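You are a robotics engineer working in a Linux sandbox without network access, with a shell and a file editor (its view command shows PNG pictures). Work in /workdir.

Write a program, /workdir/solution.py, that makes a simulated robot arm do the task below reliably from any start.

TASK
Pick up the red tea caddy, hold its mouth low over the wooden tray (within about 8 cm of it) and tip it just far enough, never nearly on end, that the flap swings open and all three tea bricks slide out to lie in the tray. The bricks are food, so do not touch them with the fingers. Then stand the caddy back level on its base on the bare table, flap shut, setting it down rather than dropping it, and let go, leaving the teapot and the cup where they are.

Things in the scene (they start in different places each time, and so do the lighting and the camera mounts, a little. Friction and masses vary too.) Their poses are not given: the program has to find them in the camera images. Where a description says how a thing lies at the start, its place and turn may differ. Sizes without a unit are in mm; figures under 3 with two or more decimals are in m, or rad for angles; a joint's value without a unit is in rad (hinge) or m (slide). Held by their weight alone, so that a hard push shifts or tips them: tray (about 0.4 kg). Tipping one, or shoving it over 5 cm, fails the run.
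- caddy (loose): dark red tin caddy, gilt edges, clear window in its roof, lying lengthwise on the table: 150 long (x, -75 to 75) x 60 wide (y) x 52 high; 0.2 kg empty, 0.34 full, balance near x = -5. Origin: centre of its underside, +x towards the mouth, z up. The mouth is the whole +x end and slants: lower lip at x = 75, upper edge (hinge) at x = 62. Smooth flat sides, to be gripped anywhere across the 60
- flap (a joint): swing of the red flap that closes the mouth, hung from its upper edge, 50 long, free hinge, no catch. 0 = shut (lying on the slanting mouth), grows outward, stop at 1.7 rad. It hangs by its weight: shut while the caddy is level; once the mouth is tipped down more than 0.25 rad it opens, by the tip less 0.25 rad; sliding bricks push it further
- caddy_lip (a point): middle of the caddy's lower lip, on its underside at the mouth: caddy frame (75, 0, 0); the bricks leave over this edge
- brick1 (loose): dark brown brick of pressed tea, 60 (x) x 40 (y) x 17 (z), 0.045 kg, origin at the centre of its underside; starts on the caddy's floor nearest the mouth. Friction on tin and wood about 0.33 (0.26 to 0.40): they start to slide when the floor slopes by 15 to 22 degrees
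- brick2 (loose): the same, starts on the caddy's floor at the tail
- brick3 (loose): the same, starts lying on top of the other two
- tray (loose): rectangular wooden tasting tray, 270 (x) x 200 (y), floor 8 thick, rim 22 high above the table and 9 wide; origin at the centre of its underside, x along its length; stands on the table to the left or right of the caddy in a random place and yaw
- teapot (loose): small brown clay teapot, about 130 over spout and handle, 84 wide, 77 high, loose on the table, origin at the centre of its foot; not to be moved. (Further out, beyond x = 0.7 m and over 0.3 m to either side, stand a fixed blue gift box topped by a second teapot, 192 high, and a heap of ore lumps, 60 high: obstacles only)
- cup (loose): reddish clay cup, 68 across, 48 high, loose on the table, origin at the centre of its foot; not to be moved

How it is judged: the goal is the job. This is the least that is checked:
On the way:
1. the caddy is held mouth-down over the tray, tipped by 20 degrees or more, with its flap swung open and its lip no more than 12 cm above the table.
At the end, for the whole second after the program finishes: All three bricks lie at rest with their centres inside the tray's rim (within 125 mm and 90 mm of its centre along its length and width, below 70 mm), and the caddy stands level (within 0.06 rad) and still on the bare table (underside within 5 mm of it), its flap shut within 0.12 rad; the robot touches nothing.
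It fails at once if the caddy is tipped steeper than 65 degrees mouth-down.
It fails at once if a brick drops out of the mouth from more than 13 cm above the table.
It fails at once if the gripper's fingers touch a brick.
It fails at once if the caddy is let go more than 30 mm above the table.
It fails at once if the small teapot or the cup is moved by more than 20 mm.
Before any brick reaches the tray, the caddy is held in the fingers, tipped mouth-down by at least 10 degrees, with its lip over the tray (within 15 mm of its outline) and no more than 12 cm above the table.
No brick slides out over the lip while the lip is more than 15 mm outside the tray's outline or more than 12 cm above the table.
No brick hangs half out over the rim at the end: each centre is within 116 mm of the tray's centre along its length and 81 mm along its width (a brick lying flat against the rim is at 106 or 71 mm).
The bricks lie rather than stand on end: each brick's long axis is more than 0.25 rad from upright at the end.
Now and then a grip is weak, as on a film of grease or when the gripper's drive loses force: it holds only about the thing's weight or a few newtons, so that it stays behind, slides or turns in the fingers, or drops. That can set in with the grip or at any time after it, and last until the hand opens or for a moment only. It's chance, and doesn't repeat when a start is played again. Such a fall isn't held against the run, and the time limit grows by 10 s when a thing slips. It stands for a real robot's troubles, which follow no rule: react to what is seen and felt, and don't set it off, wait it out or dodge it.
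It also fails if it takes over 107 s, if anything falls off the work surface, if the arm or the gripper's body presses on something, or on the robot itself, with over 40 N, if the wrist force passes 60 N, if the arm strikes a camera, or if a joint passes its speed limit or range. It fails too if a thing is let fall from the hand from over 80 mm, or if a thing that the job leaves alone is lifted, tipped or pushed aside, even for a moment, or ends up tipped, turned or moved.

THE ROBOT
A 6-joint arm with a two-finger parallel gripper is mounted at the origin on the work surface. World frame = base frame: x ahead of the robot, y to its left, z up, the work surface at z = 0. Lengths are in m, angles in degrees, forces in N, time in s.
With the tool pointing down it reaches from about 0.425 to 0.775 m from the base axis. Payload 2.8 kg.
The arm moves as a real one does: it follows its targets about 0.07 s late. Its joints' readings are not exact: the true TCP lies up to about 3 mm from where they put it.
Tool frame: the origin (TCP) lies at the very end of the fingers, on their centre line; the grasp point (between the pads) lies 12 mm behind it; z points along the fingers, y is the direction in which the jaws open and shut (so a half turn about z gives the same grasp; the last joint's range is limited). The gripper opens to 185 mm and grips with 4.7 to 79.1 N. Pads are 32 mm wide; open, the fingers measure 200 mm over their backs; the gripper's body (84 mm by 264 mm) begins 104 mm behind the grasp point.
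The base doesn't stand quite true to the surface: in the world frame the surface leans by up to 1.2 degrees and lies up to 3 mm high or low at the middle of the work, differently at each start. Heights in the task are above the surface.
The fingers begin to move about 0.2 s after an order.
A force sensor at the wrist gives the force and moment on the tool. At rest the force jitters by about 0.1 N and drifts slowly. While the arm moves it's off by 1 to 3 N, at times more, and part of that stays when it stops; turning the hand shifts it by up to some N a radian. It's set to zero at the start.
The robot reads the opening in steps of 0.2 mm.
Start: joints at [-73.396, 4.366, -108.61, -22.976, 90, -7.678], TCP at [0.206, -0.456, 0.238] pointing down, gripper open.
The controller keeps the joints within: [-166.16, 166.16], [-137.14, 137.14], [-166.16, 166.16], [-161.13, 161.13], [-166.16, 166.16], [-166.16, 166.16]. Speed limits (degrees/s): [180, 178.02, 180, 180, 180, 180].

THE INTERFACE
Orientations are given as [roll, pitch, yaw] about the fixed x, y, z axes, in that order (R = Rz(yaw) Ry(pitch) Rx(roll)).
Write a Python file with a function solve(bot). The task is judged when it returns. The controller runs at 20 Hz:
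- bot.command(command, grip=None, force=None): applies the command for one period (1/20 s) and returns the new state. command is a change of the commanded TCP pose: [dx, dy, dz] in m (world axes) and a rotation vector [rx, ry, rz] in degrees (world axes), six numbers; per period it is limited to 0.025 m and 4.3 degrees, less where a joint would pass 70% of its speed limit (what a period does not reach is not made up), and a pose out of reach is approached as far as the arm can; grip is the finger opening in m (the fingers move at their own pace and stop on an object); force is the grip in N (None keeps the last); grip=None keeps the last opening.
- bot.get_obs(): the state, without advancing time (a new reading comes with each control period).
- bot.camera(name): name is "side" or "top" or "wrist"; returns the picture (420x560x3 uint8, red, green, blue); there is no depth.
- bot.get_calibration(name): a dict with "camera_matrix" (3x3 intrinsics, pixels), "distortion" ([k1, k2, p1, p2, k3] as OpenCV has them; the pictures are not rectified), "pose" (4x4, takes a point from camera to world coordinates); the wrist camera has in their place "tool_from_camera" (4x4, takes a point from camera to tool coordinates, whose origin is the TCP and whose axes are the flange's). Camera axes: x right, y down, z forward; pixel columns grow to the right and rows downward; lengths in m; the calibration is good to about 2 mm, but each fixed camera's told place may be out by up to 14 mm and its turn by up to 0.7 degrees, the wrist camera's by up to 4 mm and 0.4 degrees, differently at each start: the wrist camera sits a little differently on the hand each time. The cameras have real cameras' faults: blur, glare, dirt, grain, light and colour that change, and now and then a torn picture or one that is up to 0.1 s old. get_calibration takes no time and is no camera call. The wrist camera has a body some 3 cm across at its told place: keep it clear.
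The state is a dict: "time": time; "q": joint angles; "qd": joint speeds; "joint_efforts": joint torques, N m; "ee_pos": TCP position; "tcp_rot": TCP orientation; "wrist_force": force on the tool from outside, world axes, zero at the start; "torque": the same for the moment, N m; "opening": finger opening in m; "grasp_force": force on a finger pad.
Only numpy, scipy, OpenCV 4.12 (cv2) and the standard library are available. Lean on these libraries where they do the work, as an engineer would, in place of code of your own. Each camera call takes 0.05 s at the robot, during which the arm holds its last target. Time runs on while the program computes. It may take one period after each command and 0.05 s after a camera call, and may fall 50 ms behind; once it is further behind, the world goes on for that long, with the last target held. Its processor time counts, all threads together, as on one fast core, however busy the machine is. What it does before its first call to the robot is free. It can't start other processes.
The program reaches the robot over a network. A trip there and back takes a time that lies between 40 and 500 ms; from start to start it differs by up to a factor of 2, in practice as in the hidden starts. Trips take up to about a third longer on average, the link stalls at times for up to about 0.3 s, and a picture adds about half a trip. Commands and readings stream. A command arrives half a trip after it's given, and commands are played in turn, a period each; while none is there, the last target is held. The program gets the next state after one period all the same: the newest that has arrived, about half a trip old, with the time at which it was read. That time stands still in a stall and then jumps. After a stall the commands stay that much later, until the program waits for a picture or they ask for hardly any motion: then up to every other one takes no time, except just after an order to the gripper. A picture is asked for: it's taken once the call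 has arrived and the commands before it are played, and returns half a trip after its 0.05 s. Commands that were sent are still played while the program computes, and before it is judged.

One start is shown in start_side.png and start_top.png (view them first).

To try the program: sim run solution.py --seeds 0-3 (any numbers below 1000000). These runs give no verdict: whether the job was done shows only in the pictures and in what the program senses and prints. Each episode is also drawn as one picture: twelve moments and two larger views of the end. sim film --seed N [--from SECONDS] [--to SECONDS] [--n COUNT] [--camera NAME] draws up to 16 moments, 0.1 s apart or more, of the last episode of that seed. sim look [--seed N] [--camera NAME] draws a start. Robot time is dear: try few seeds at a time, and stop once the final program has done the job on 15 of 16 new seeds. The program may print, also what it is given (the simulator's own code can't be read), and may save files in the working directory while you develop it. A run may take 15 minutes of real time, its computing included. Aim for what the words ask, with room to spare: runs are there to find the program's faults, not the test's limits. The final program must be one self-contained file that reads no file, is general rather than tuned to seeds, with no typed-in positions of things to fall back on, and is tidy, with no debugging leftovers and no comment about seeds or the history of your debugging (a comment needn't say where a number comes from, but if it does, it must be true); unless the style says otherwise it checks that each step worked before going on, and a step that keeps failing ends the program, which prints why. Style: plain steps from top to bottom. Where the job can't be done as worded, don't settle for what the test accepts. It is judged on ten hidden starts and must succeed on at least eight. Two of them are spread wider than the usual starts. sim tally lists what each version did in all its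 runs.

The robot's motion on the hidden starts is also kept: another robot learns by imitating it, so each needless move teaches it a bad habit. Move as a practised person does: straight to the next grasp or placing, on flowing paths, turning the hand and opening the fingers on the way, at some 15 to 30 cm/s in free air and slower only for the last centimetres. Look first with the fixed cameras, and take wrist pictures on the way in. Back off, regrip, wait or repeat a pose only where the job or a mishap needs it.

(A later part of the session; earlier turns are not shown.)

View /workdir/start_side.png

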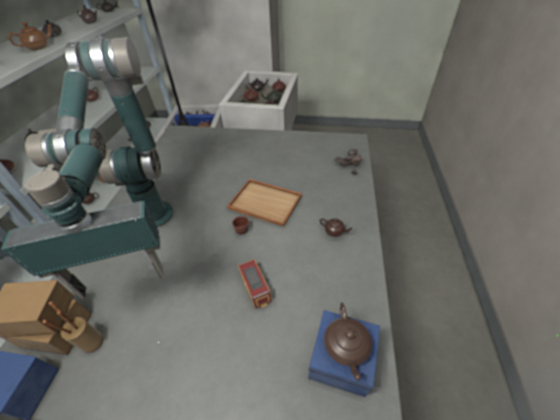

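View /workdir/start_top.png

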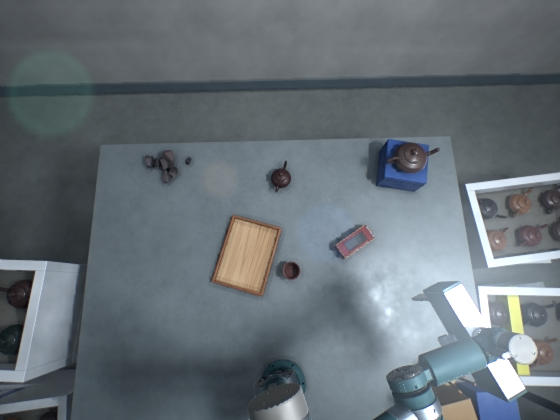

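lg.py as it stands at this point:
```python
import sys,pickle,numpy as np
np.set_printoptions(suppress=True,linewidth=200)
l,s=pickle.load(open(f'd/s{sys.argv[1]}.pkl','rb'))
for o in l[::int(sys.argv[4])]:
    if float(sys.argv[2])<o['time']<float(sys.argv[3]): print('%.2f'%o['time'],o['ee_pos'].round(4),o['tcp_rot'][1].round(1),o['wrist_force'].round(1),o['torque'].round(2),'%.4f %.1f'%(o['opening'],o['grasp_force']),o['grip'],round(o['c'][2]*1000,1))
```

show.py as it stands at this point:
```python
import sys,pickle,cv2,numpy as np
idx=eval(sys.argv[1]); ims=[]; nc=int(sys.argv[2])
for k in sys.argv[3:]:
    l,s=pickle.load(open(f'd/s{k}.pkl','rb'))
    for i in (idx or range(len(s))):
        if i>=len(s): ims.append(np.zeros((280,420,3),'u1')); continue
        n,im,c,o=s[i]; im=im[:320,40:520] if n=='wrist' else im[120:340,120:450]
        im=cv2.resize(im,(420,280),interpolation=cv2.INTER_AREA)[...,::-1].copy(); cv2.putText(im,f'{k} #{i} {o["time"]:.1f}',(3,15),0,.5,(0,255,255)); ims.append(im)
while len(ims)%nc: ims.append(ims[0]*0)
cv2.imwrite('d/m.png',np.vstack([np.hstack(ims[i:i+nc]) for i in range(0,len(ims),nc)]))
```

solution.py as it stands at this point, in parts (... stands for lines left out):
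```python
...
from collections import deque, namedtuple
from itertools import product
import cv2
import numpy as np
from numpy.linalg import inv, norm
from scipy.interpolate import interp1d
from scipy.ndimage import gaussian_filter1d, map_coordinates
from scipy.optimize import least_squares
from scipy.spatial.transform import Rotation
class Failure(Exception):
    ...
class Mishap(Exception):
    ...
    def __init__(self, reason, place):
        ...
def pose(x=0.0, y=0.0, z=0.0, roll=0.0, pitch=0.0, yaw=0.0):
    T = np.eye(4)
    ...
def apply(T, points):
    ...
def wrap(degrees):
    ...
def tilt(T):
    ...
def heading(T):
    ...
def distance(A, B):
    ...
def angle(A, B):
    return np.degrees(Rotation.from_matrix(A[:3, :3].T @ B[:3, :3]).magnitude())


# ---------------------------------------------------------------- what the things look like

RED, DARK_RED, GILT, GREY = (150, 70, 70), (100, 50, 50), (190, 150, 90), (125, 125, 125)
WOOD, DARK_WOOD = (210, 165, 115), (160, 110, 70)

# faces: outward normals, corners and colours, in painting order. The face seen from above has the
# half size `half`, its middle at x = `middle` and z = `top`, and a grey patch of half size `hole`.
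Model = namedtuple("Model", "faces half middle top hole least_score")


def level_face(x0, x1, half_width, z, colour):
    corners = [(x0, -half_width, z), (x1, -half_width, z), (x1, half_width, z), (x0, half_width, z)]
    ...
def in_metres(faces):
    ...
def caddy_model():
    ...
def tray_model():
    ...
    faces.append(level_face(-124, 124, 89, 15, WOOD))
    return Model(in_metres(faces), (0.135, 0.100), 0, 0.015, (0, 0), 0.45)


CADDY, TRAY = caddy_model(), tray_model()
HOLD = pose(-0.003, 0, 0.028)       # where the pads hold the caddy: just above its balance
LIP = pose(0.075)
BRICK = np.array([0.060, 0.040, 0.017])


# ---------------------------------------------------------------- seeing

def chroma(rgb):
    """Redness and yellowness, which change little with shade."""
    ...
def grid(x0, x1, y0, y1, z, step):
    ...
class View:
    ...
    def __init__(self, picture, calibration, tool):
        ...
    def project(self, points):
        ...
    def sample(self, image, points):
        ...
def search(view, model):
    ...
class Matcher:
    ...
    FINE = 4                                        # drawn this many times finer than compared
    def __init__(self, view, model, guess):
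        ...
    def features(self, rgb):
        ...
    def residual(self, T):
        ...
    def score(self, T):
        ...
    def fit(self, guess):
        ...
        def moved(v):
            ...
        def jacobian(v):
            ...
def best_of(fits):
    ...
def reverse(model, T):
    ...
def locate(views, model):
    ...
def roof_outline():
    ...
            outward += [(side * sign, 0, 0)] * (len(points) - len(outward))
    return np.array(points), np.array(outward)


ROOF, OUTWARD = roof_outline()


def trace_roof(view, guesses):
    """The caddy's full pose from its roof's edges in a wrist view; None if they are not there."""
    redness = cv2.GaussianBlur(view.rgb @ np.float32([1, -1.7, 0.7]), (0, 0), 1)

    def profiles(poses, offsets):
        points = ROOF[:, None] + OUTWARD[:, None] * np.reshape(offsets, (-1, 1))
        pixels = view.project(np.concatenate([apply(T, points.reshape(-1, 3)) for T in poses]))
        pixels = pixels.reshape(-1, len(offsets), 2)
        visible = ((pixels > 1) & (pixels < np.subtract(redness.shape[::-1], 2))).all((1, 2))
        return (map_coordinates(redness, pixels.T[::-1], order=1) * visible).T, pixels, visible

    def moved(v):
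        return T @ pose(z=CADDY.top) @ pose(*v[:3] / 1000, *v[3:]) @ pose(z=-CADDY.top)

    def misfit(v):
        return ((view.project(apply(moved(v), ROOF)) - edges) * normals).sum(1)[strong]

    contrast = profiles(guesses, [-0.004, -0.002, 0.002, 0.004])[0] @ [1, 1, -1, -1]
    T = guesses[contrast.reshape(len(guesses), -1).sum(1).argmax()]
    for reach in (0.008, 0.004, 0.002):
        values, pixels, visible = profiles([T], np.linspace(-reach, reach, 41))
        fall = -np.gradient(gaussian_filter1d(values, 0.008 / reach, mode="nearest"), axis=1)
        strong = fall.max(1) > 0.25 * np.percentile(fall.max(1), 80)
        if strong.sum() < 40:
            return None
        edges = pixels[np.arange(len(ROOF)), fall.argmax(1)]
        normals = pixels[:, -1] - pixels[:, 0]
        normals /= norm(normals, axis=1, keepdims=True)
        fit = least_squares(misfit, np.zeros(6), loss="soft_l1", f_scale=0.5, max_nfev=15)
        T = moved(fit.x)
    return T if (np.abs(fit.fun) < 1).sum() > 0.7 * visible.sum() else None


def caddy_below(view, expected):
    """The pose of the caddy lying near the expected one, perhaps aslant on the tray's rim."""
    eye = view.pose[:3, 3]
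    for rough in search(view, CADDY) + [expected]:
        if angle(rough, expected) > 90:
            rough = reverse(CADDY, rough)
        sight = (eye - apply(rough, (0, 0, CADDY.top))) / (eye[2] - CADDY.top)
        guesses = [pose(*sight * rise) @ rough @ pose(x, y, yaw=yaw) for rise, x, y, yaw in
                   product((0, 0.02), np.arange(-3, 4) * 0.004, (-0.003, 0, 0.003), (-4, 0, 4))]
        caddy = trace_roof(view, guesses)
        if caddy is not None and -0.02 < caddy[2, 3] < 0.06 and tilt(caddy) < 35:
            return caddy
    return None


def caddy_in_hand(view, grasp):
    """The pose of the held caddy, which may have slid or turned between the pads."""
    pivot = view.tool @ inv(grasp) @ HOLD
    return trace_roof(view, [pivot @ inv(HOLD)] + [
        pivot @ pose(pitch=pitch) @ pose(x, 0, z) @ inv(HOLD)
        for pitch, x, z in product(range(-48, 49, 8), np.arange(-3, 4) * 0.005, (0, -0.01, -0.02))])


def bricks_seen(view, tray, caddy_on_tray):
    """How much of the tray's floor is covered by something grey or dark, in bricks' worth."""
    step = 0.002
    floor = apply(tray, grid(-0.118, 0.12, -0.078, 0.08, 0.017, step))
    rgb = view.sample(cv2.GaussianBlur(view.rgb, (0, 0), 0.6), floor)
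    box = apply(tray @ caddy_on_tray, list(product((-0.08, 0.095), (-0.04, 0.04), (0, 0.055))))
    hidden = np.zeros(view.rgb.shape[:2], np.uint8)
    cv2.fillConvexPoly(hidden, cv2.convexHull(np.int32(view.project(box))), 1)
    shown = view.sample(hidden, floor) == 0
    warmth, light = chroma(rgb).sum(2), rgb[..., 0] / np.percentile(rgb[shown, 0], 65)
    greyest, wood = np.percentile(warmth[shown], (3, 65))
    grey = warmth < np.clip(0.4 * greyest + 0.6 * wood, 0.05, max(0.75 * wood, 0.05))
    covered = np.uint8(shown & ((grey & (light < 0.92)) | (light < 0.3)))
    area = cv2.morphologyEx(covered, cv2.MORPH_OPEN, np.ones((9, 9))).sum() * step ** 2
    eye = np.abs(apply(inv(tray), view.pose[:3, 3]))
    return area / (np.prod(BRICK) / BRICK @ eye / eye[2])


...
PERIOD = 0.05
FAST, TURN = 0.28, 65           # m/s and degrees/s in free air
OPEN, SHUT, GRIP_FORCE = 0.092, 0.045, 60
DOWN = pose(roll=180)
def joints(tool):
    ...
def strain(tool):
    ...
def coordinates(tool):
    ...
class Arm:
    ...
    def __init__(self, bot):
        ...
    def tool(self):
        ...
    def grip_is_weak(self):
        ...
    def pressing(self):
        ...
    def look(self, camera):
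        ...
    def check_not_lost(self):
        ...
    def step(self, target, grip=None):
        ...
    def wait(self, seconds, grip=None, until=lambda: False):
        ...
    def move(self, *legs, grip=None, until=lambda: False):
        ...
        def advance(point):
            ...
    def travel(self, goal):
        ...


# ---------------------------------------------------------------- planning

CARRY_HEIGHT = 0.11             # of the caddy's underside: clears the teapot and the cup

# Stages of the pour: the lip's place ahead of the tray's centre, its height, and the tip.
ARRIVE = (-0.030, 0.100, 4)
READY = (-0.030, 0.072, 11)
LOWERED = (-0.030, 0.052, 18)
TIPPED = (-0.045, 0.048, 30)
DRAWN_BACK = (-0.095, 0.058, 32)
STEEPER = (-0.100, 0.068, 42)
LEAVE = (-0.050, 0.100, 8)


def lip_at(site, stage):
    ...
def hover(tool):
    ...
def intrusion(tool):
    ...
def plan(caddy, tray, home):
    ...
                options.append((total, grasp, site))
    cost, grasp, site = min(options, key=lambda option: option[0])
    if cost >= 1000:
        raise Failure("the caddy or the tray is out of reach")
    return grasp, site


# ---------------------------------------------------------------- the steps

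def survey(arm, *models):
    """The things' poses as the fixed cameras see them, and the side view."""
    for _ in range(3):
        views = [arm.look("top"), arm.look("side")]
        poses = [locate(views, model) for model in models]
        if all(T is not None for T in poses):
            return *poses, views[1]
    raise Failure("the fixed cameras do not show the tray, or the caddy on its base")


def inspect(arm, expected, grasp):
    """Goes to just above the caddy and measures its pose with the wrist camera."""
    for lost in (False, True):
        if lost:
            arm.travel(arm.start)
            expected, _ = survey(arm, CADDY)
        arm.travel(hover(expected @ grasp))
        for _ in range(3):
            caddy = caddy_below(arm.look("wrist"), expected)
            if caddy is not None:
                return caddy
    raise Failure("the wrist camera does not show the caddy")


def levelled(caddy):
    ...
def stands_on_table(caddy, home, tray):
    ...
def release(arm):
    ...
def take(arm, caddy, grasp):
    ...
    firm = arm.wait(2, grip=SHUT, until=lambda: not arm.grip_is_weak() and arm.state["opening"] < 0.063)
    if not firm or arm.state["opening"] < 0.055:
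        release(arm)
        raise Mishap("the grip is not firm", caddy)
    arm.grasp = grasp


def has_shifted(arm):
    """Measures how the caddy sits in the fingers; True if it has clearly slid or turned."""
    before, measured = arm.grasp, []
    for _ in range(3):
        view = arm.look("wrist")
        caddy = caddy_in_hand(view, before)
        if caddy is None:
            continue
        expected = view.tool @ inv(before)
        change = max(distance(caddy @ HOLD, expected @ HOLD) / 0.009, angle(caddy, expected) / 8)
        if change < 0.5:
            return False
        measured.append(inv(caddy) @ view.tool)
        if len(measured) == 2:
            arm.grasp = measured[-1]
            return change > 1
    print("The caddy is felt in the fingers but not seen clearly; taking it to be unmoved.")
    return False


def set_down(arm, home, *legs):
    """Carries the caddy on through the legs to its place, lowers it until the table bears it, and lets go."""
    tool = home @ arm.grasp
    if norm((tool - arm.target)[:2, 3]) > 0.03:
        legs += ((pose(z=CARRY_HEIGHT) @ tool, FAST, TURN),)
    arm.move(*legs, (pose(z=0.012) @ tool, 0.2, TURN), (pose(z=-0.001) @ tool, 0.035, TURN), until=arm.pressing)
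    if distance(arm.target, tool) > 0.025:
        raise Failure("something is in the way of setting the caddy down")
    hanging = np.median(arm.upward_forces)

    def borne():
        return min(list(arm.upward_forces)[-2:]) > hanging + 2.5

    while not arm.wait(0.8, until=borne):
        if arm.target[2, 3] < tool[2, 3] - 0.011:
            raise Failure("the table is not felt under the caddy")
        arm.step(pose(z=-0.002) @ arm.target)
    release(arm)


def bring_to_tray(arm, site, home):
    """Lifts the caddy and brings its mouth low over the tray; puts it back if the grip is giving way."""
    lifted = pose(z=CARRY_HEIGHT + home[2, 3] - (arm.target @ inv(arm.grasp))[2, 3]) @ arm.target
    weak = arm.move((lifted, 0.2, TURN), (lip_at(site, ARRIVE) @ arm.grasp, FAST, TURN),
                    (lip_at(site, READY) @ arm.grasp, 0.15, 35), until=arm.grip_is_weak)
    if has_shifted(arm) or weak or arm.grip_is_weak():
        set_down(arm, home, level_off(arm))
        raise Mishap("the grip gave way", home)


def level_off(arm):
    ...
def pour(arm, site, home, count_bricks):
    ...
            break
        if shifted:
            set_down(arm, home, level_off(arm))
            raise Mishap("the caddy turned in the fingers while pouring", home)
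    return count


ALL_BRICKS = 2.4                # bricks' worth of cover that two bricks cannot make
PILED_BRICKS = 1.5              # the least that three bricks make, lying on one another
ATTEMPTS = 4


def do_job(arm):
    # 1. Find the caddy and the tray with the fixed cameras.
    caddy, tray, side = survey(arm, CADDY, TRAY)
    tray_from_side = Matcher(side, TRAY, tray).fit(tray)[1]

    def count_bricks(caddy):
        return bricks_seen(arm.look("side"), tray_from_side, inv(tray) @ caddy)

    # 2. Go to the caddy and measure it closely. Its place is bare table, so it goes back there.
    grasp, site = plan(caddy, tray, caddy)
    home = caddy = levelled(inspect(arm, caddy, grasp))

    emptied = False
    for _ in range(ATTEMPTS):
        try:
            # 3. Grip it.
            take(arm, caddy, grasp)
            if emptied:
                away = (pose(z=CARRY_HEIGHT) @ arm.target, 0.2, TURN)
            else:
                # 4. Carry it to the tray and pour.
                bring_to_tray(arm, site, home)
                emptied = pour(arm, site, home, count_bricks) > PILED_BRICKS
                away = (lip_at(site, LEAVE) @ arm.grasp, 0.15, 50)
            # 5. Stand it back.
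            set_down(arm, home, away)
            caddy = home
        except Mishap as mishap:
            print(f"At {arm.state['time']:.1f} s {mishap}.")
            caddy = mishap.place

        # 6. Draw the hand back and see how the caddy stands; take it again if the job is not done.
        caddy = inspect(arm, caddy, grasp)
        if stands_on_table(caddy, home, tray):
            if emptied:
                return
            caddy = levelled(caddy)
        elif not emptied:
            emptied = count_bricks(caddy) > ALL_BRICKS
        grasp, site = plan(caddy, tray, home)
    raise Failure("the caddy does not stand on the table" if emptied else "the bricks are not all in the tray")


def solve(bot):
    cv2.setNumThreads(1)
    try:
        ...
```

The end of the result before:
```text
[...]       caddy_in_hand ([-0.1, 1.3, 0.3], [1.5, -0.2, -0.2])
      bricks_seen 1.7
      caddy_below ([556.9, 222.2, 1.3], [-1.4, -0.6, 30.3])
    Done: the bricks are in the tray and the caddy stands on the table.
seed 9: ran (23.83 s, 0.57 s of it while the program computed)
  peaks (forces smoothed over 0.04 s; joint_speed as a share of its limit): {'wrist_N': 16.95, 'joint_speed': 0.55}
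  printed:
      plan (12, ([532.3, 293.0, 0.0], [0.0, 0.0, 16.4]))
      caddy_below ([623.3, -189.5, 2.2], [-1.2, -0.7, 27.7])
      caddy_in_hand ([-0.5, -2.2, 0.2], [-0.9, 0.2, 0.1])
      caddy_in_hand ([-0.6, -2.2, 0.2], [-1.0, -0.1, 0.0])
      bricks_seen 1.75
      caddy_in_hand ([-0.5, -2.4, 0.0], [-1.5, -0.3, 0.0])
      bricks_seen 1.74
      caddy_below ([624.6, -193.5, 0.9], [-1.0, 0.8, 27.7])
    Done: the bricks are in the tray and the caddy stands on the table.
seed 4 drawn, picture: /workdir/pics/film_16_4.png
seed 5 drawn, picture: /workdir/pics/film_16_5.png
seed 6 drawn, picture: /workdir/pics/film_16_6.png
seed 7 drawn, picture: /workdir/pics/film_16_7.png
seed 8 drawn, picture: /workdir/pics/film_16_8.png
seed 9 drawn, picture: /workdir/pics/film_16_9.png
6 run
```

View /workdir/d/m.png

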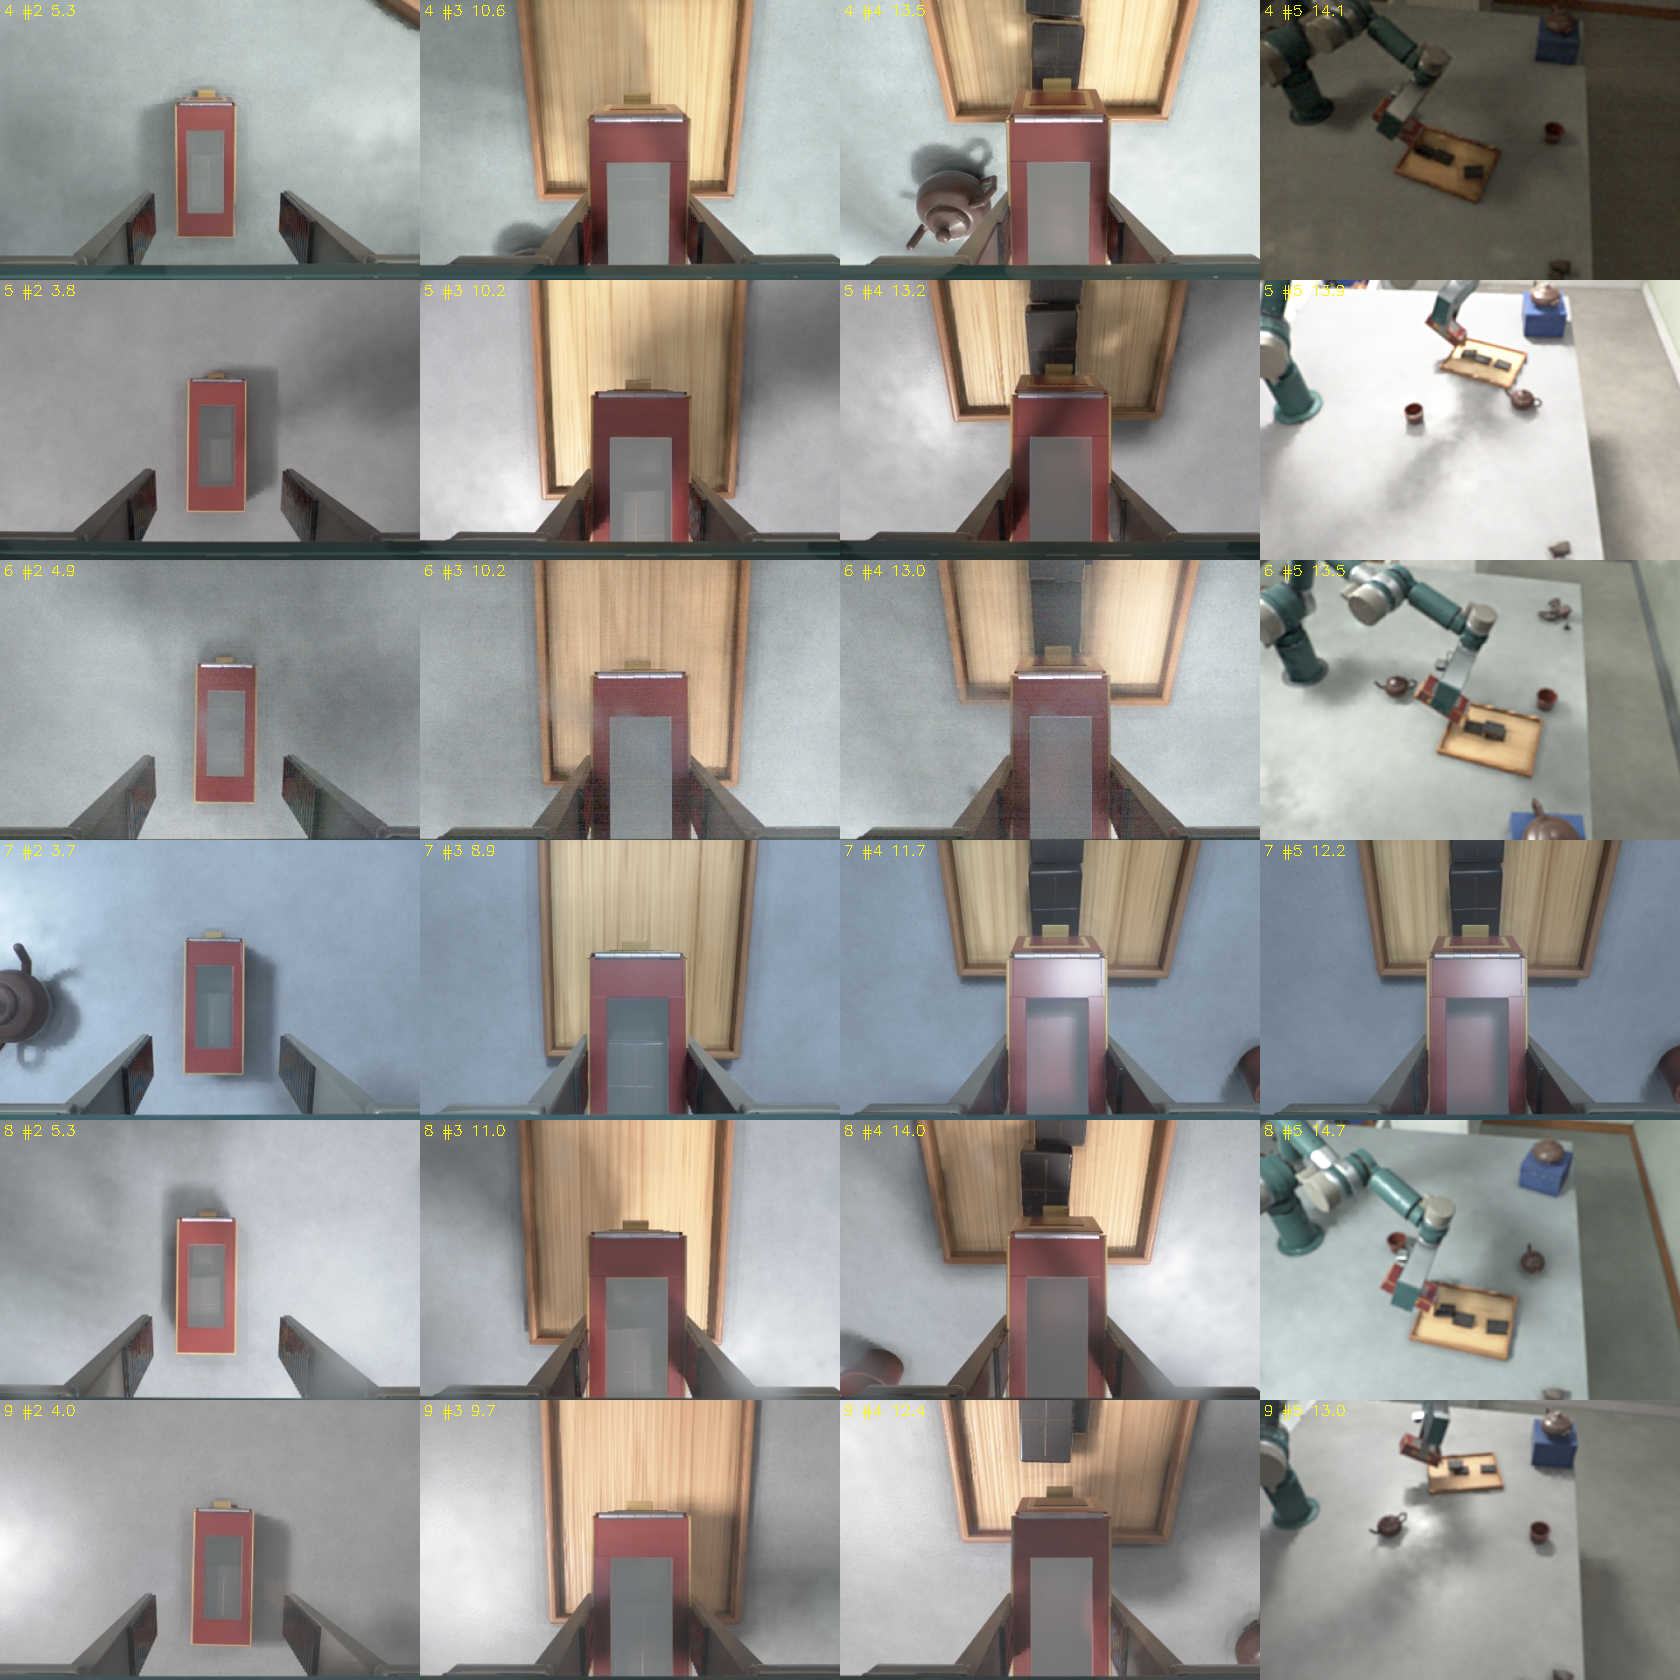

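```bash
cd /workdir; cat > t6.py <<'E'
import pickle,sys
exec(open('solution.py').read().replace("    eye = np.abs(apply","    DBG.append(np.hstack([np.clip(rgb*.8,0,255),np.dstack([covered*255,grey*255,~shown*255]),np.dstack([np.clip(warmth*800,0,255)]*3)]))\n    eye = np.abs(apply")); DBG=[]
for k in map(int,sys.argv[1:]):
    l,s=pickle.load(open(f'd/s{k}.pkl','rb')); V=[View(im,c,pose(*o['ee_pos'],*o['tcp_rot'])) for n,im,c,o in s[:9]]
    G=pose(-.003,0,.027,pitch=-16 if k<4 else -12)@pose(roll=180)@pose(z=.012)
    i=[j for j in range(2,len(V)) if s[j][0]=='side'][0]
    T=locate(V[:2],TRAY); Ts=Matcher(V[1],TRAY,T).fit(T); print(k,Ts[0],bricks_seen(V[i],Ts[1],inv(T)@V[i].tool@inv(G)))
while len(DBG)%2: DBG.append(DBG[0]*0)
cv2.imwrite('d/m.png',cv2.resize(np.vstack([np.hstack(DBG[i:i+2]) for i in range(0,len(DBG),2)]).astype('u1')[...,::-1],None,fx=2,fy=2))
E
python3 t6.py 0 1 2 3 4 5 6 7 8 9; python3 lg.py 9 20 22.6 1
```

View /workdir/d/m.png

```text
0 0.9648924576038446 1.508439341530272
1 0.9592545931448186 1.5149882864871815
2 0.9779359253816315 2.054503533473766
3 0.8924220658556757 1.6011012392386672
4 0.9550240189722214 1.3200481261967614
5 0.45266256358057433 1.329594815298259
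6 0.9021289856198387 1.187342458227521
7 0.931515412847355 1.297230632501693
8 0.9755980337737586 1.7257784093321251
9 0.9351733280766715 1.7321452679787424
20.04 [ 0.6229 -0.1897  0.0186] -12.3 [-3.   1.7 13. ] [0.6  0.59 0.08] 0.0598 60.0 0.092 0.0
20.10 [ 0.6235 -0.1898  0.0186] -12.4 [-4.   1.8 17.8] [0.84 0.85 0.11] 0.0598 60.0 0.092 0.0
20.15 [ 0.6235 -0.1898  0.0186] -12.4 [-3.8  2.1 16.5] [0.83 0.85 0.11] 0.0598 60.0 0.092 0.0
20.20 [ 0.6235 -0.1898  0.0186] -12.4 [-3.7  2.1 16.7] [0.82 0.85 0.12] 0.0598 60.0 0.092 0.0
20.25 [ 0.6235 -0.1898  0.0186] -12.4 [-3.9  1.9 16.7] [0.82 0.85 0.12] 0.0598 60.0 0.092 0.0
20.30 [ 0.6235 -0.1898  0.0186] -12.4 [-3.8  2.1 16.5] [0.82 0.86 0.11] 0.0598 60.0 0.092 0.0
20.35 [ 0.6235 -0.1898  0.0186] -12.4 [-3.6  1.9 16.7] [0.82 0.85 0.11] 0.0598 60.0 0.092 0.0
20.39 [ 0.6235 -0.1898  0.0186] -12.4 [-3.7  2.1 16.6] [0.82 0.85 0.11] 0.0598 60.0 0.092 0.0
20.43 [ 0.6235 -0.1898  0.0186] -12.4 [-3.8  1.9 16.7] [0.81 0.84 0.12] 0.0598 60.0 0.092 0.0
20.49 [ 0.6235 -0.1898  0.0186] -12.4 [-3.8  2.1 16.5] [0.82 0.84 0.12] 0.0598 60.0 0.092 0.0
20.53 [ 0.6235 -0.1898  0.0186] -12.4 [-3.8  2.  16.6] [0.83 0.85 0.13] 0.0598 60.0 0.092 0.0
20.57 [ 0.6232 -0.1897  0.0182] -12.4 [-1.7  2.3 -1.4] [0.   0.34 0.02] 0.0611 0.0 0.092 0.0
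20.63 [ 0.6229 -0.1896  0.0175] -12.3 [-1.4  1.2 -1.4] [-0.12  0.37 -0.01] 0.0686 0.0 0.092 0.0
20.70 [ 0.6228 -0.1895  0.017 ] -12.3 [-0.6  1.2 -0.2] [-0.12  0.25 -0.03] 0.0802 0.0 0.092 0.3
20.73 [ 0.6227 -0.1895  0.0169] -12.3 [-0.8  1.  -0.4] [-0.12  0.27 -0.02] 0.0858 0.0 0.092 1.6
20.79 [ 0.6227 -0.1895  0.0168] -12.3 [-0.9  1.1 -0.3] [-0.13  0.28 -0.01] 0.0901 0.0 0.092 3.8
20.84 [ 0.6227 -0.1895  0.0169] -12.3 [-0.6  1.2  0.1] [-0.12  0.25 -0.01] 0.0914 0.0 0.092 6.6
20.86 [ 0.6227 -0.1895  0.0168] -12.3 [-0.7  1.2  0.4] [-0.12  0.24 -0.02] 0.0916 0.0 0.092 9.5
20.86 [ 0.6227 -0.1895  0.0168] -12.3 [-0.7  1.2  0.4] [-0.12  0.24 -0.02] 0.0916 0.0 0.092 11.7
20.99 [ 0.6223 -0.1893  0.0164] -12.2 [-0.7  0.7  0. ] [-0.12  0.26 -0.01] 0.0920 0.0 0.092 12.9
21.03 [ 0.6222 -0.1892  0.0163] -12.2 [-0.8  0.9 -0. ] [-0.12  0.26 -0.01] 0.0920 0.0 0.092 13.1
21.07 [ 0.6221 -0.1892  0.0161] -12.2 [-0.7  1.1  0.2] [-0.11  0.23 -0.02] 0.0920 0.0 0.092 12.7
21.14 [ 0.6213 -0.189   0.0153] -12.0 [-0.9  1.1 -0.6] [-0.12  0.27 -0.01] 0.0920 0.0 0.092 12.0
21.20 [ 0.6208 -0.1888  0.0149] -12.0 [-0.7  1.  -1. ] [-0.16  0.24 -0.01] 0.0920 0.0 0.092 11.1
21.23 [ 0.6204 -0.1886  0.0151] -11.9 [-1.1  1.2 -2. ] [-0.15  0.27 -0.02] 0.0920 0.0 0.092 9.8
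21.27 [ 0.6198 -0.1884  0.0169] -11.8 [-1.2  1.1 -2.6] [-0.14  0.29 -0.01] 0.0920 0.0 0.092 8.2
21.35 [ 0.619  -0.1879  0.0276] -11.7 [-1.5  0.3 -1.8] [-0.16  0.25 -0.03] 0.0920 0.0 0.092 6.3
21.39 [ 0.6183 -0.1876  0.0359] -11.7 [-1.2  0.6 -0.9] [-0.16  0.23 -0.03] 0.0920 0.0 0.092 4.3
21.43 [ 0.6175 -0.1872  0.0454] -11.6 [-1.8  0.9 -1.3] [-0.12  0.29 -0.01] 0.0920 0.0 0.092 2.4
21.49 [ 0.6174 -0.1871  0.0609] -11.7 [-1.6  0.8 -0.4] [-0.12  0.26 -0.02] 0.0920 0.0 0.092 1.0
21.53 [ 0.6176 -0.1872  0.0727] -11.7 [-1.3  0.7 -0.5] [-0.15  0.21 -0.03] 0.0920 0.0 0.092 0.2
21.60 [ 0.6171 -0.1873  0.0908] -11.8 [0.1 1.8 0. ] [-0.06  0.11 -0.01] 0.0920 0.0 None 0.0
21.63 [ 0.6157 -0.1879  0.0991] -11.8 [-0.6  1.8  0.3] [-0.04  0.1  -0.01] 0.0920 0.0 None 0.0
```

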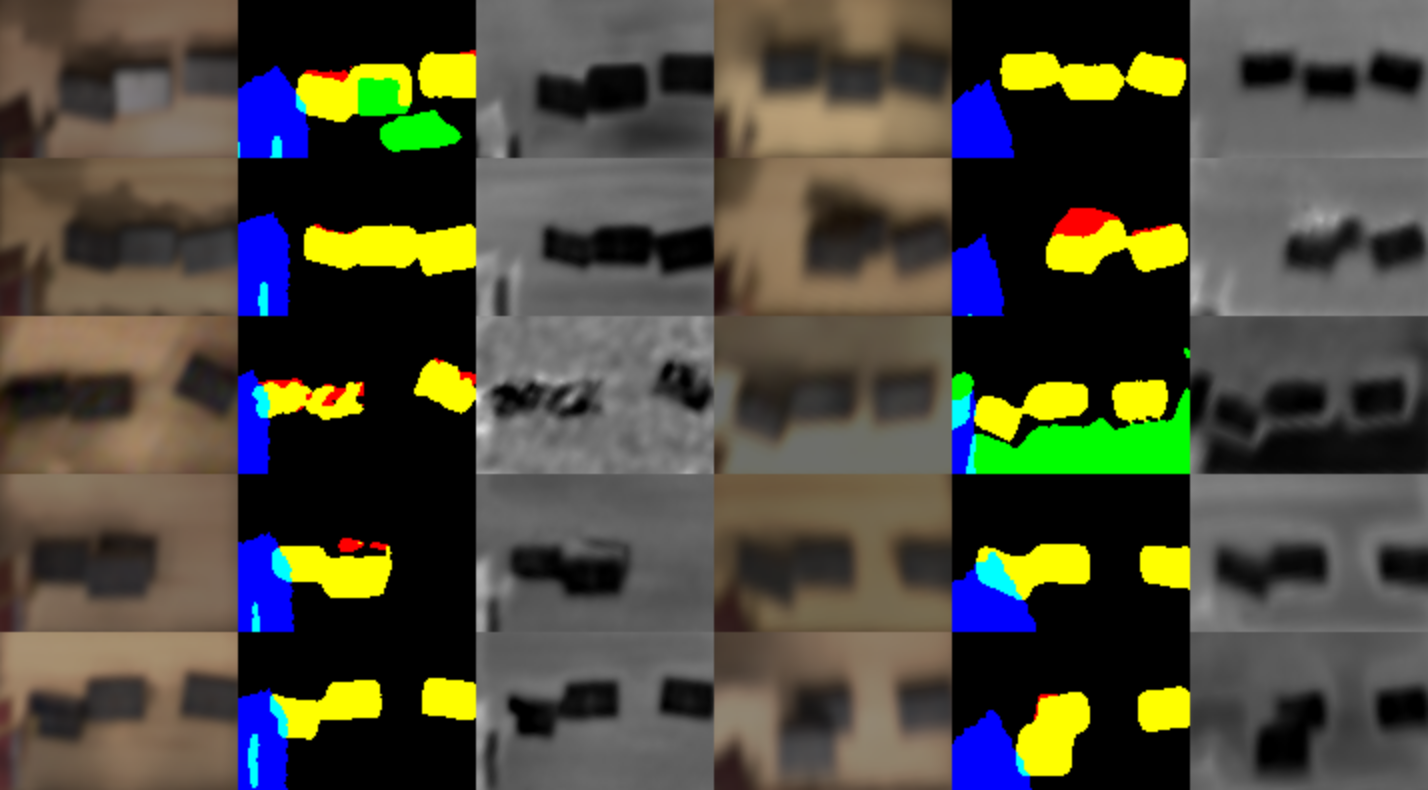

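```bash
cd /workdir; cat > sd.py <<'E'
import sys,pickle,numpy as np
for k in sys.argv[1:]:
    l,s=pickle.load(open(f'd/s{k}.pkl','rb')); z=0.23772+np.cumsum([o['c'][2] for o in l])
    g=[i for i,o in enumerate(l) if o['grip']==.045][0]; r=[i for i,o in enumerate(l) if i>g and o['grip']==.092][0]
    g2=[i for i in range(g,r) if l[i]['grip']==.045][-1]
    print(k,'grasp cmd %.1f meas %.1f'%(z[g]*1e3,l[g2]['ee_pos'][2]*1e3)); print('  '.join('%.1f/%.1f/%.0f%s'%(z[i]*1e3,l[i]['ee_pos'][2]*1e3,l[i]['wrist_force'][2],'*' if i>=r else '') for i in range(r-34,r+14,2)))
E
python3 sd.py 4 5 6 7 8 9
```

```text
4 grasp cmd 16.7 meas 16.9
106.4/127.2/-2  87.6/127.1/-2  67.9/127.0/-2  48.9/125.8/-1  34.0/117.1/-0  25.9/101.1/-2  21.7/80.8/-2  18.5/63.8/-3  16.4/42.2/-3  15.8/30.5/-4  15.7/24.4/-3  15.7/22.2/-2  15.7/19.3/-2  15.7/17.3/-1  15.7/17.3/-0  15.7/17.3/-0  15.7/17.3/0  15.7/17.2/2*  15.7/17.2/2*  15.7/17.1/4*  15.7/17.1/5*  15.7/17.1/5*  15.7/17.1/6*  15.7/16.5/-0*
5 grasp cmd 9.5 meas 9.3
16.4/102.8/-3  12.9/83.8/-1  10.1/62.5/-3  8.7/48.9/-3  8.5/35.1/-4  8.5/18.3/-4  8.5/15.6/-2  8.5/13.9/-2  8.5/10.8/-3  8.5/9.6/-2  8.5/9.6/-2  8.5/9.6/-2  8.5/9.6/-2  6.5/9.5/-2  6.5/9.5/-2  6.5/9.5/-2  6.5/9.5/0  6.5/9.5/0*  6.5/9.5/20*  6.5/9.5/19*  6.5/9.5/19*  6.5/9.5/19*  6.5/9.5/19*  6.5/9.0/-4*
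6 grasp cmd 25.4 meas 25.6
67.0/133.7/-2  49.5/128.2/-1  37.9/116.6/-1  32.3/97.6/-3  28.7/76.4/-3  26.0/55.5/-3  24.6/41.9/-5  24.4/33.7/-3  24.4/31.4/-2  24.4/29.0/-3  24.4/26.6/-3  24.4/25.7/-2  24.4/25.7/-2  24.4/25.7/-2  24.4/25.7/-1  24.4/25.7/-1  22.4/25.6/1  22.4/25.6/2*  22.4/25.6/2*  22.4/25.6/14*  22.4/25.6/14*  22.4/25.5/19*  22.4/24.8/0*  24.2/24.2/0*
7 grasp cmd 15.7 meas 15.8
124.8/124.8/-2  124.8/125.0/-3  124.8/124.8/-3  124.7/124.7/-2  124.6/124.7/-3  122.2/124.6/-0  112.8/124.5/-3  96.0/124.4/-1  76.3/123.6/-2  56.6/115.4/-1  39.0/100.5/-2  27.3/82.0/-2  21.6/64.6/-3  18.0/43.6/-4  15.2/30.0/-4  13.9/22.6/7  13.6/21.8/13  13.6/19.9/13*  13.6/19.0/20*  13.6/19.0/19*  13.6/19.0/19*  13.6/19.0/19*  13.6/17.2/1*  15.5/15.7/-0*
8 grasp cmd 17.1 meas 17.2
22.2/107.4/-2  19.0/85.5/-1  16.9/64.4/-2  16.2/42.4/-3  16.1/29.5/-4  16.1/24.8/-3  16.1/22.0/-2  16.1/20.0/-2  16.1/18.4/-3  16.1/17.4/-2  16.1/17.4/-2  16.1/17.3/-1  14.1/17.3/-1  14.1/17.3/-1  14.1/17.3/-1  14.1/17.3/-0  14.1/17.2/1  14.1/17.2/19*  14.1/17.2/18*  14.1/17.2/18*  14.1/17.2/18*  14.1/17.2/18*  14.1/17.2/18*  14.1/17.0/2*
9 grasp cmd 18.5 meas 18.6
27.6/104.5/-1  23.5/86.0/-1  20.3/67.0/-2  18.2/46.5/-3  17.5/32.1/-3  17.5/26.9/-2  17.5/24.5/-2  17.5/21.7/-2  17.5/19.4/-2  17.5/18.7/-2  17.5/18.7/-2  17.5/18.7/-2  17.5/18.7/-2  15.5/18.6/-1  15.5/18.7/-1  15.5/18.6/-1  15.5/18.6/1  15.5/18.6/13*  15.5/18.6/16*  15.5/18.6/17*  15.5/18.6/17*  15.5/18.6/17*  15.5/18.6/17*  15.5/17.5/-1*
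```

```bash
cd /workdir; python3 - <<'E'
s=open('solution.py').read()
def rep(a,b):
    global s
    assert s.count(a)==1,a
    s=s.replace(a,b)
rep("def trace_roof(view, guesses):","def trace_roof(view, guesses, may_roll):")
rep('''        return T @ pose(z=CADDY.top) @ pose(*v[:3] / 1000, *v[3:]) @ pose(z=-CADDY.top)
''','''        change = pose(*v[:3] / 1000, v[3] * may_roll, *v[4:])
        return T @ pose(z=CADDY.top) @ change @ pose(z=-CADDY.top)
''')
rep("caddy = trace_roof(view, guesses)","caddy = trace_roof(view, guesses, may_roll=True)")
a=s.index("    return trace_roof(view, [pivot"); b=s.index("def bricks_seen")
s=s[:a]+'''    guesses = [pivot @ pose(pitch=pitch) @ pose(x, 0, z) @ inv(HOLD) for pitch, x, z in
               product(range(-48, 49, 8), np.arange(-3, 4) * 0.005, (0, -0.01, -0.02))]
    return trace_roof(view, guesses, may_roll=False)


def flap_is_propped(view, caddy):
    """Whether the flap stands out further than it would hang, as it does over a brick in the mouth."""
    def redness(points):
        return np.median(view.sample(view.rgb, apply(caddy, points)) @ REDNESS)

    hinge = pose(0.063, 0, CADDY.top, pitch=90 - tilt(caddy) - 18)
    flap_end = apply(hinge, grid(0.044, 0.049, -0.024, 0.025, 0, 0.002))
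    return redness(flap_end) > 0.5 * redness(grid(0, 0.055, 0.022, 0.027, CADDY.top, 0.002))


'''+s[b:]
rep("view.rgb @ np.float32([1, -1.7, 0.7])","view.rgb @ REDNESS")
rep("(160, 110, 70)\n","(160, 110, 70)\nREDNESS = np.float32([1, -1.7, 0.7])        # high on the red paint, near zero on gilt, wood and grey\n")
rep('''    area = cv2.morphologyEx(covered, cv2.MORPH_OPEN, np.ones((9, 9))).sum() * step ** 2
    eye = np.abs(apply(inv(tray), view.pose[:3, 3]))
    return area / (np.prod(BRICK) / BRICK @ eye / eye[2])
''','''    return cv2.morphologyEx(covered, cv2.MORPH_OPEN, np.ones((7, 7))).sum() * step ** 2 / BRICK_AREA
''')
rep("BRICK = np.array([0.060, 0.040, 0.017])","BRICK_AREA = 0.060 * 0.040")
rep("(-0.08, 0.095), (-0.04, 0.04), (0, 0.055)","(-0.08, 0.085), (-0.033, 0.033), (0, 0.052)")
rep("def bricks_seen(view, tray, caddy_on_tray):","def brick_cover(view, tray, caddy_on_tray):")
rep("in bricks' worth.\"\"\"","in brick faces.\"\"\"")
rep('''ALL_BRICKS = 2.4                # bricks' worth of cover that two bricks cannot make
PILED_BRICKS = 1.5              # the least that three bricks make, lying on one another
ATTEMPTS = 4


''','')
rep('''- the steps

''','''- the steps

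ATTEMPTS = 4
LEAST_COVER = 1.15              # brick faces: more than one brick shows, less than three do when piled


''')
a=s.index("def pour("); b=s.index("    # 2. Go to")
s=s[:a]+'''def pour(arm, site, home, bricks_in_tray):
    """Tips the caddy and draws it back from under the bricks; True if they are seen in the tray.

    At this tip no brick can rest inside, so the caddy is empty if its flap hangs free.
    """
    for stages in ((LOWERED, TIPPED, DRAWN_BACK), (STEEPER,)):
        arm.move(*[(lip_at(site, stage) @ arm.grasp, 0.07, 18) for stage in stages])
        shifted, view = check_hold(arm)
        caddy = view.tool @ inv(arm.grasp)
        if caddy[2, 0] < -np.sin(np.radians(27)) and not flap_is_propped(view, caddy):
            if bricks_in_tray("side", caddy):
                return True
        elif shifted or STEEPER in stages:
            set_down(arm, home, level_off(arm))
            raise Mishap("the caddy turned in the fingers" if shifted else "a brick stayed in the mouth", home)
    return False


def do_job(arm):
    # 1. Find the caddy and the tray with the fixed cameras.
    (caddy, tray), views = survey(arm, CADDY, TRAY)

    def bricks_in_tray(camera, caddy):
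        _, tray_as_seen = Matcher(views[camera], TRAY, tray).fit(tray)
        return brick_cover(arm.look(camera), tray_as_seen, inv(tray) @ caddy) > LEAST_COVER

'''+s[b:]
rep('''see them, and the side view."""''','''see them, and the views."""''')
rep('''        views = [arm.look("top"), arm.look("side")]
        poses = [locate(views, model) for model in models]''','''        views = {camera: arm.look(camera) for camera in ("top", "side")}
        poses = [locate(views.values(), model) for model in models]''')
rep("return *poses, views[1]","return poses, views")
rep("expected, _ = survey(arm, CADDY)","(expected,), _ = survey(arm, CADDY)")
rep("    emptied = False\n","    emptied = in_tray = False\n")
rep("                emptied = pour(arm, site, home, count_bricks) > PILED_BRICKS\n","                in_tray = pour(arm, site, home, bricks_in_tray)\n                emptied = True\n")
a=s.index("            if emptied:\n                return"); b=s.index("def solve")
s=s[:a]+'''            if emptied:
                break
            caddy = levelled(caddy)
        grasp, site = plan(caddy, tray, home)
    else:
        raise Failure("the caddy does not stand on the table" if emptied else "the caddy could not be emptied")

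    # 7. If the side camera did not show the bricks, look from above now that the arm is out of the way.
    if not (in_tray or bricks_in_tray("top", caddy)):
        raise Failure("the caddy was poured out, but the bricks are not seen in the tray")


'''+s[b:]
rep('''def has_shifted(arm):
    """Measures how the caddy sits in the fingers; True if it has clearly slid or turned."""''','''def check_hold(arm):
    """Measures how the caddy sits in the fingers: whether it has clearly slid or turned, and the view."""''')
rep('''        if change < 0.5:
            return False
''','''        if change < 0.5:
            return False, view
''')
rep("return change > 1\n","return change > 1, view\n")
rep('''unmoved.")
    return False''','''unmoved.")
    return False, view''')
rep("    if has_shifted(arm) or weak","    shifted, _ = check_hold(arm)\n    if shifted or weak")
rep("(pose(z=-0.001) @ tool, 0.035, TURN)","(pose(z=-0.0016) @ tool, 0.035, TURN)")
a=s.index("        return min(list(arm.upward"); b=s.index("def bring_to_tray")
s=s[:a]+'''        return min(list(arm.upward_forces)[-2:]) > hanging + 1.5

    arm.wait(0.9, until=borne)
    while not borne():
        if arm.target[2, 3] < tool[2, 3] - 0.02:
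            raise Failure("the table is not felt under the caddy")
        arm.step(pose(z=-0.002 * PERIOD) @ arm.target)
    release(arm)


'''+s[b:]
rep("ARRIVE = (-0.030","ARRIVE = (-0.020");rep("READY = (-0.030","READY = (-0.020");rep("LOWERED = (-0.030","LOWERED = (-0.020");rep("TIPPED = (-0.045","TIPPED = (-0.035")
open('solution.py','w').write(s)
E
sed -i "s/bricks_seen/brick_cover/" trace.py; echo "_tr('flap_is_propped',lambda r,*a:r)" >> trace.py
cat > t7.py <<'E'
import pickle,sys
exec(open('solution.py').read().replace("redness(flap_end) > 0.5 * ","redness(flap_end) / "))
for k in range(10):
    l,s=pickle.load(open(f'd/s{k}.pkl','rb')); V=[View(im,c,pose(*o['ee_pos'],*o['tcp_rot'])) for n,im,c,o in s]
    G=pose(-.003,0,.028,pitch=-16 if k<4 else -4 if k==4 else -12)@pose(roll=180)@pose(z=.012)
    T=locate(V[:2],TRAY); out=[]
    for v,(n,im,c,o) in list(zip(V,s))[2:16]:
        C=v.tool@inv(G)
        if n!='wrist': out.append('%s %.2f'%(n,brick_cover(v,Matcher(V[n=='side'],TRAY,T).fit(T)[1],inv(T)@C)))
        elif o['opening']<.07:
            X=caddy_in_hand(v,G); out.append('[tip%.0f a%.1f d%.1f flap %.2f (as if 20 less: %.2f)]'%(tilt(C),angle(X,C),1e3*distance(X@HOLD,C@HOLD),flap_is_propped(v,C),0) if 0 else '[%.0f a%.1f d%.1f f%.2f]'%(tilt(C),angle(X,C),1e3*distance(X@HOLD,C@HOLD),flap_is_propped(v,C)))
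    print(k,*out)
E
OMP_NUM_THREADS=1 python3 t7.py
```

```text
0 [0 a0.3 d5.7 f0.03] [10 a0.2 d5.8 f-0.13] [36 a0.4 d6.3 f0.05] top 4.41 side 2.39 [0 a0.4 d5.5 f0.04] top 2.51 side 2.26
1 [0 a0.5 d2.8 f0.02] [10 a0.3 d2.6 f0.01] [36 a1.2 d2.5 f0.08] top 6.30 side 2.44 [0 a0.3 d2.7 f-0.06] top 2.68 side 2.65
2 [0 a0.5 d3.1 f-0.02] [10 a0.3 d2.9 f0.12] [36 a0.2 d2.4 f0.03] top 7.15 side 2.75 [0 a0.1 d2.6 f0.04] top 2.71 side 2.76
3 [0 a1.8 d1.1 f0.13] [10 a2.1 d1.1 f0.05] [36 a2.1 d1.1 f0.06] top 5.43 side 2.54 [0 a2.1 d0.9 f0.12] top 1.74 side 2.43
4 [11 a1.2 d1.0 f0.21] [32 a1.6 d2.1 f0.08] side 2.09 [42 a1.4 d1.8 f0.10] side 2.41 [11 a0.2 d2.6 f0.11] [32 a2.2 d3.7 f0.09] side 2.45 [42 a1.9 d3.7 f0.09] side 2.44 [11 a1.4 d2.0 f0.10]
5 [11 a0.2 d2.0 f-0.02] [32 a0.5 d2.1 f0.10] side 2.20 [42 a0.4 d2.0 f0.09] side 2.22 [11 a0.4 d1.6 f0.05] [32 a0.3 d1.6 f0.11] side 2.13 [42 a0.2 d1.6 f0.08] side 2.18 [11 a0.3 d1.7 f0.03]
6 [11 a0.2 d1.7 f0.38] [32 a0.4 d1.7 f0.18] side 1.80 [42 a0.6 d1.6 f0.30] side 1.91 [11 a0.6 d2.2 f0.11] [32 a0.7 d2.0 f0.17] side 1.76 [42 a3.1 d2.6 f0.22] side 1.93 [11 a0.5 d1.9 f0.09]
7 [11 a0.8 d0.8 f0.13] [32 a2.9 d0.6 f0.02] [32 a2.9 d0.6 f0.03] side 2.49 [11 a0.2 d1.5 f-0.01] [32 a1.4 d1.5 f-0.01] side 2.47 [42 a1.7 d1.2 f0.03] side 2.53 [11 a0.7 d0.6 f-0.01] [32 a0.9 d0.5 f0.02]
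8 [11 a0.6 d1.1 f0.20] [32 a0.2 d1.0 f0.07] side 2.45 [42 a0.2 d0.9 f0.05] side 2.51
9 [11 a0.3 d1.9 f0.20] [32 a0.1 d2.0 f0.48] side 2.73 [42 a0.2 d1.9 f0.06] side 2.74
```

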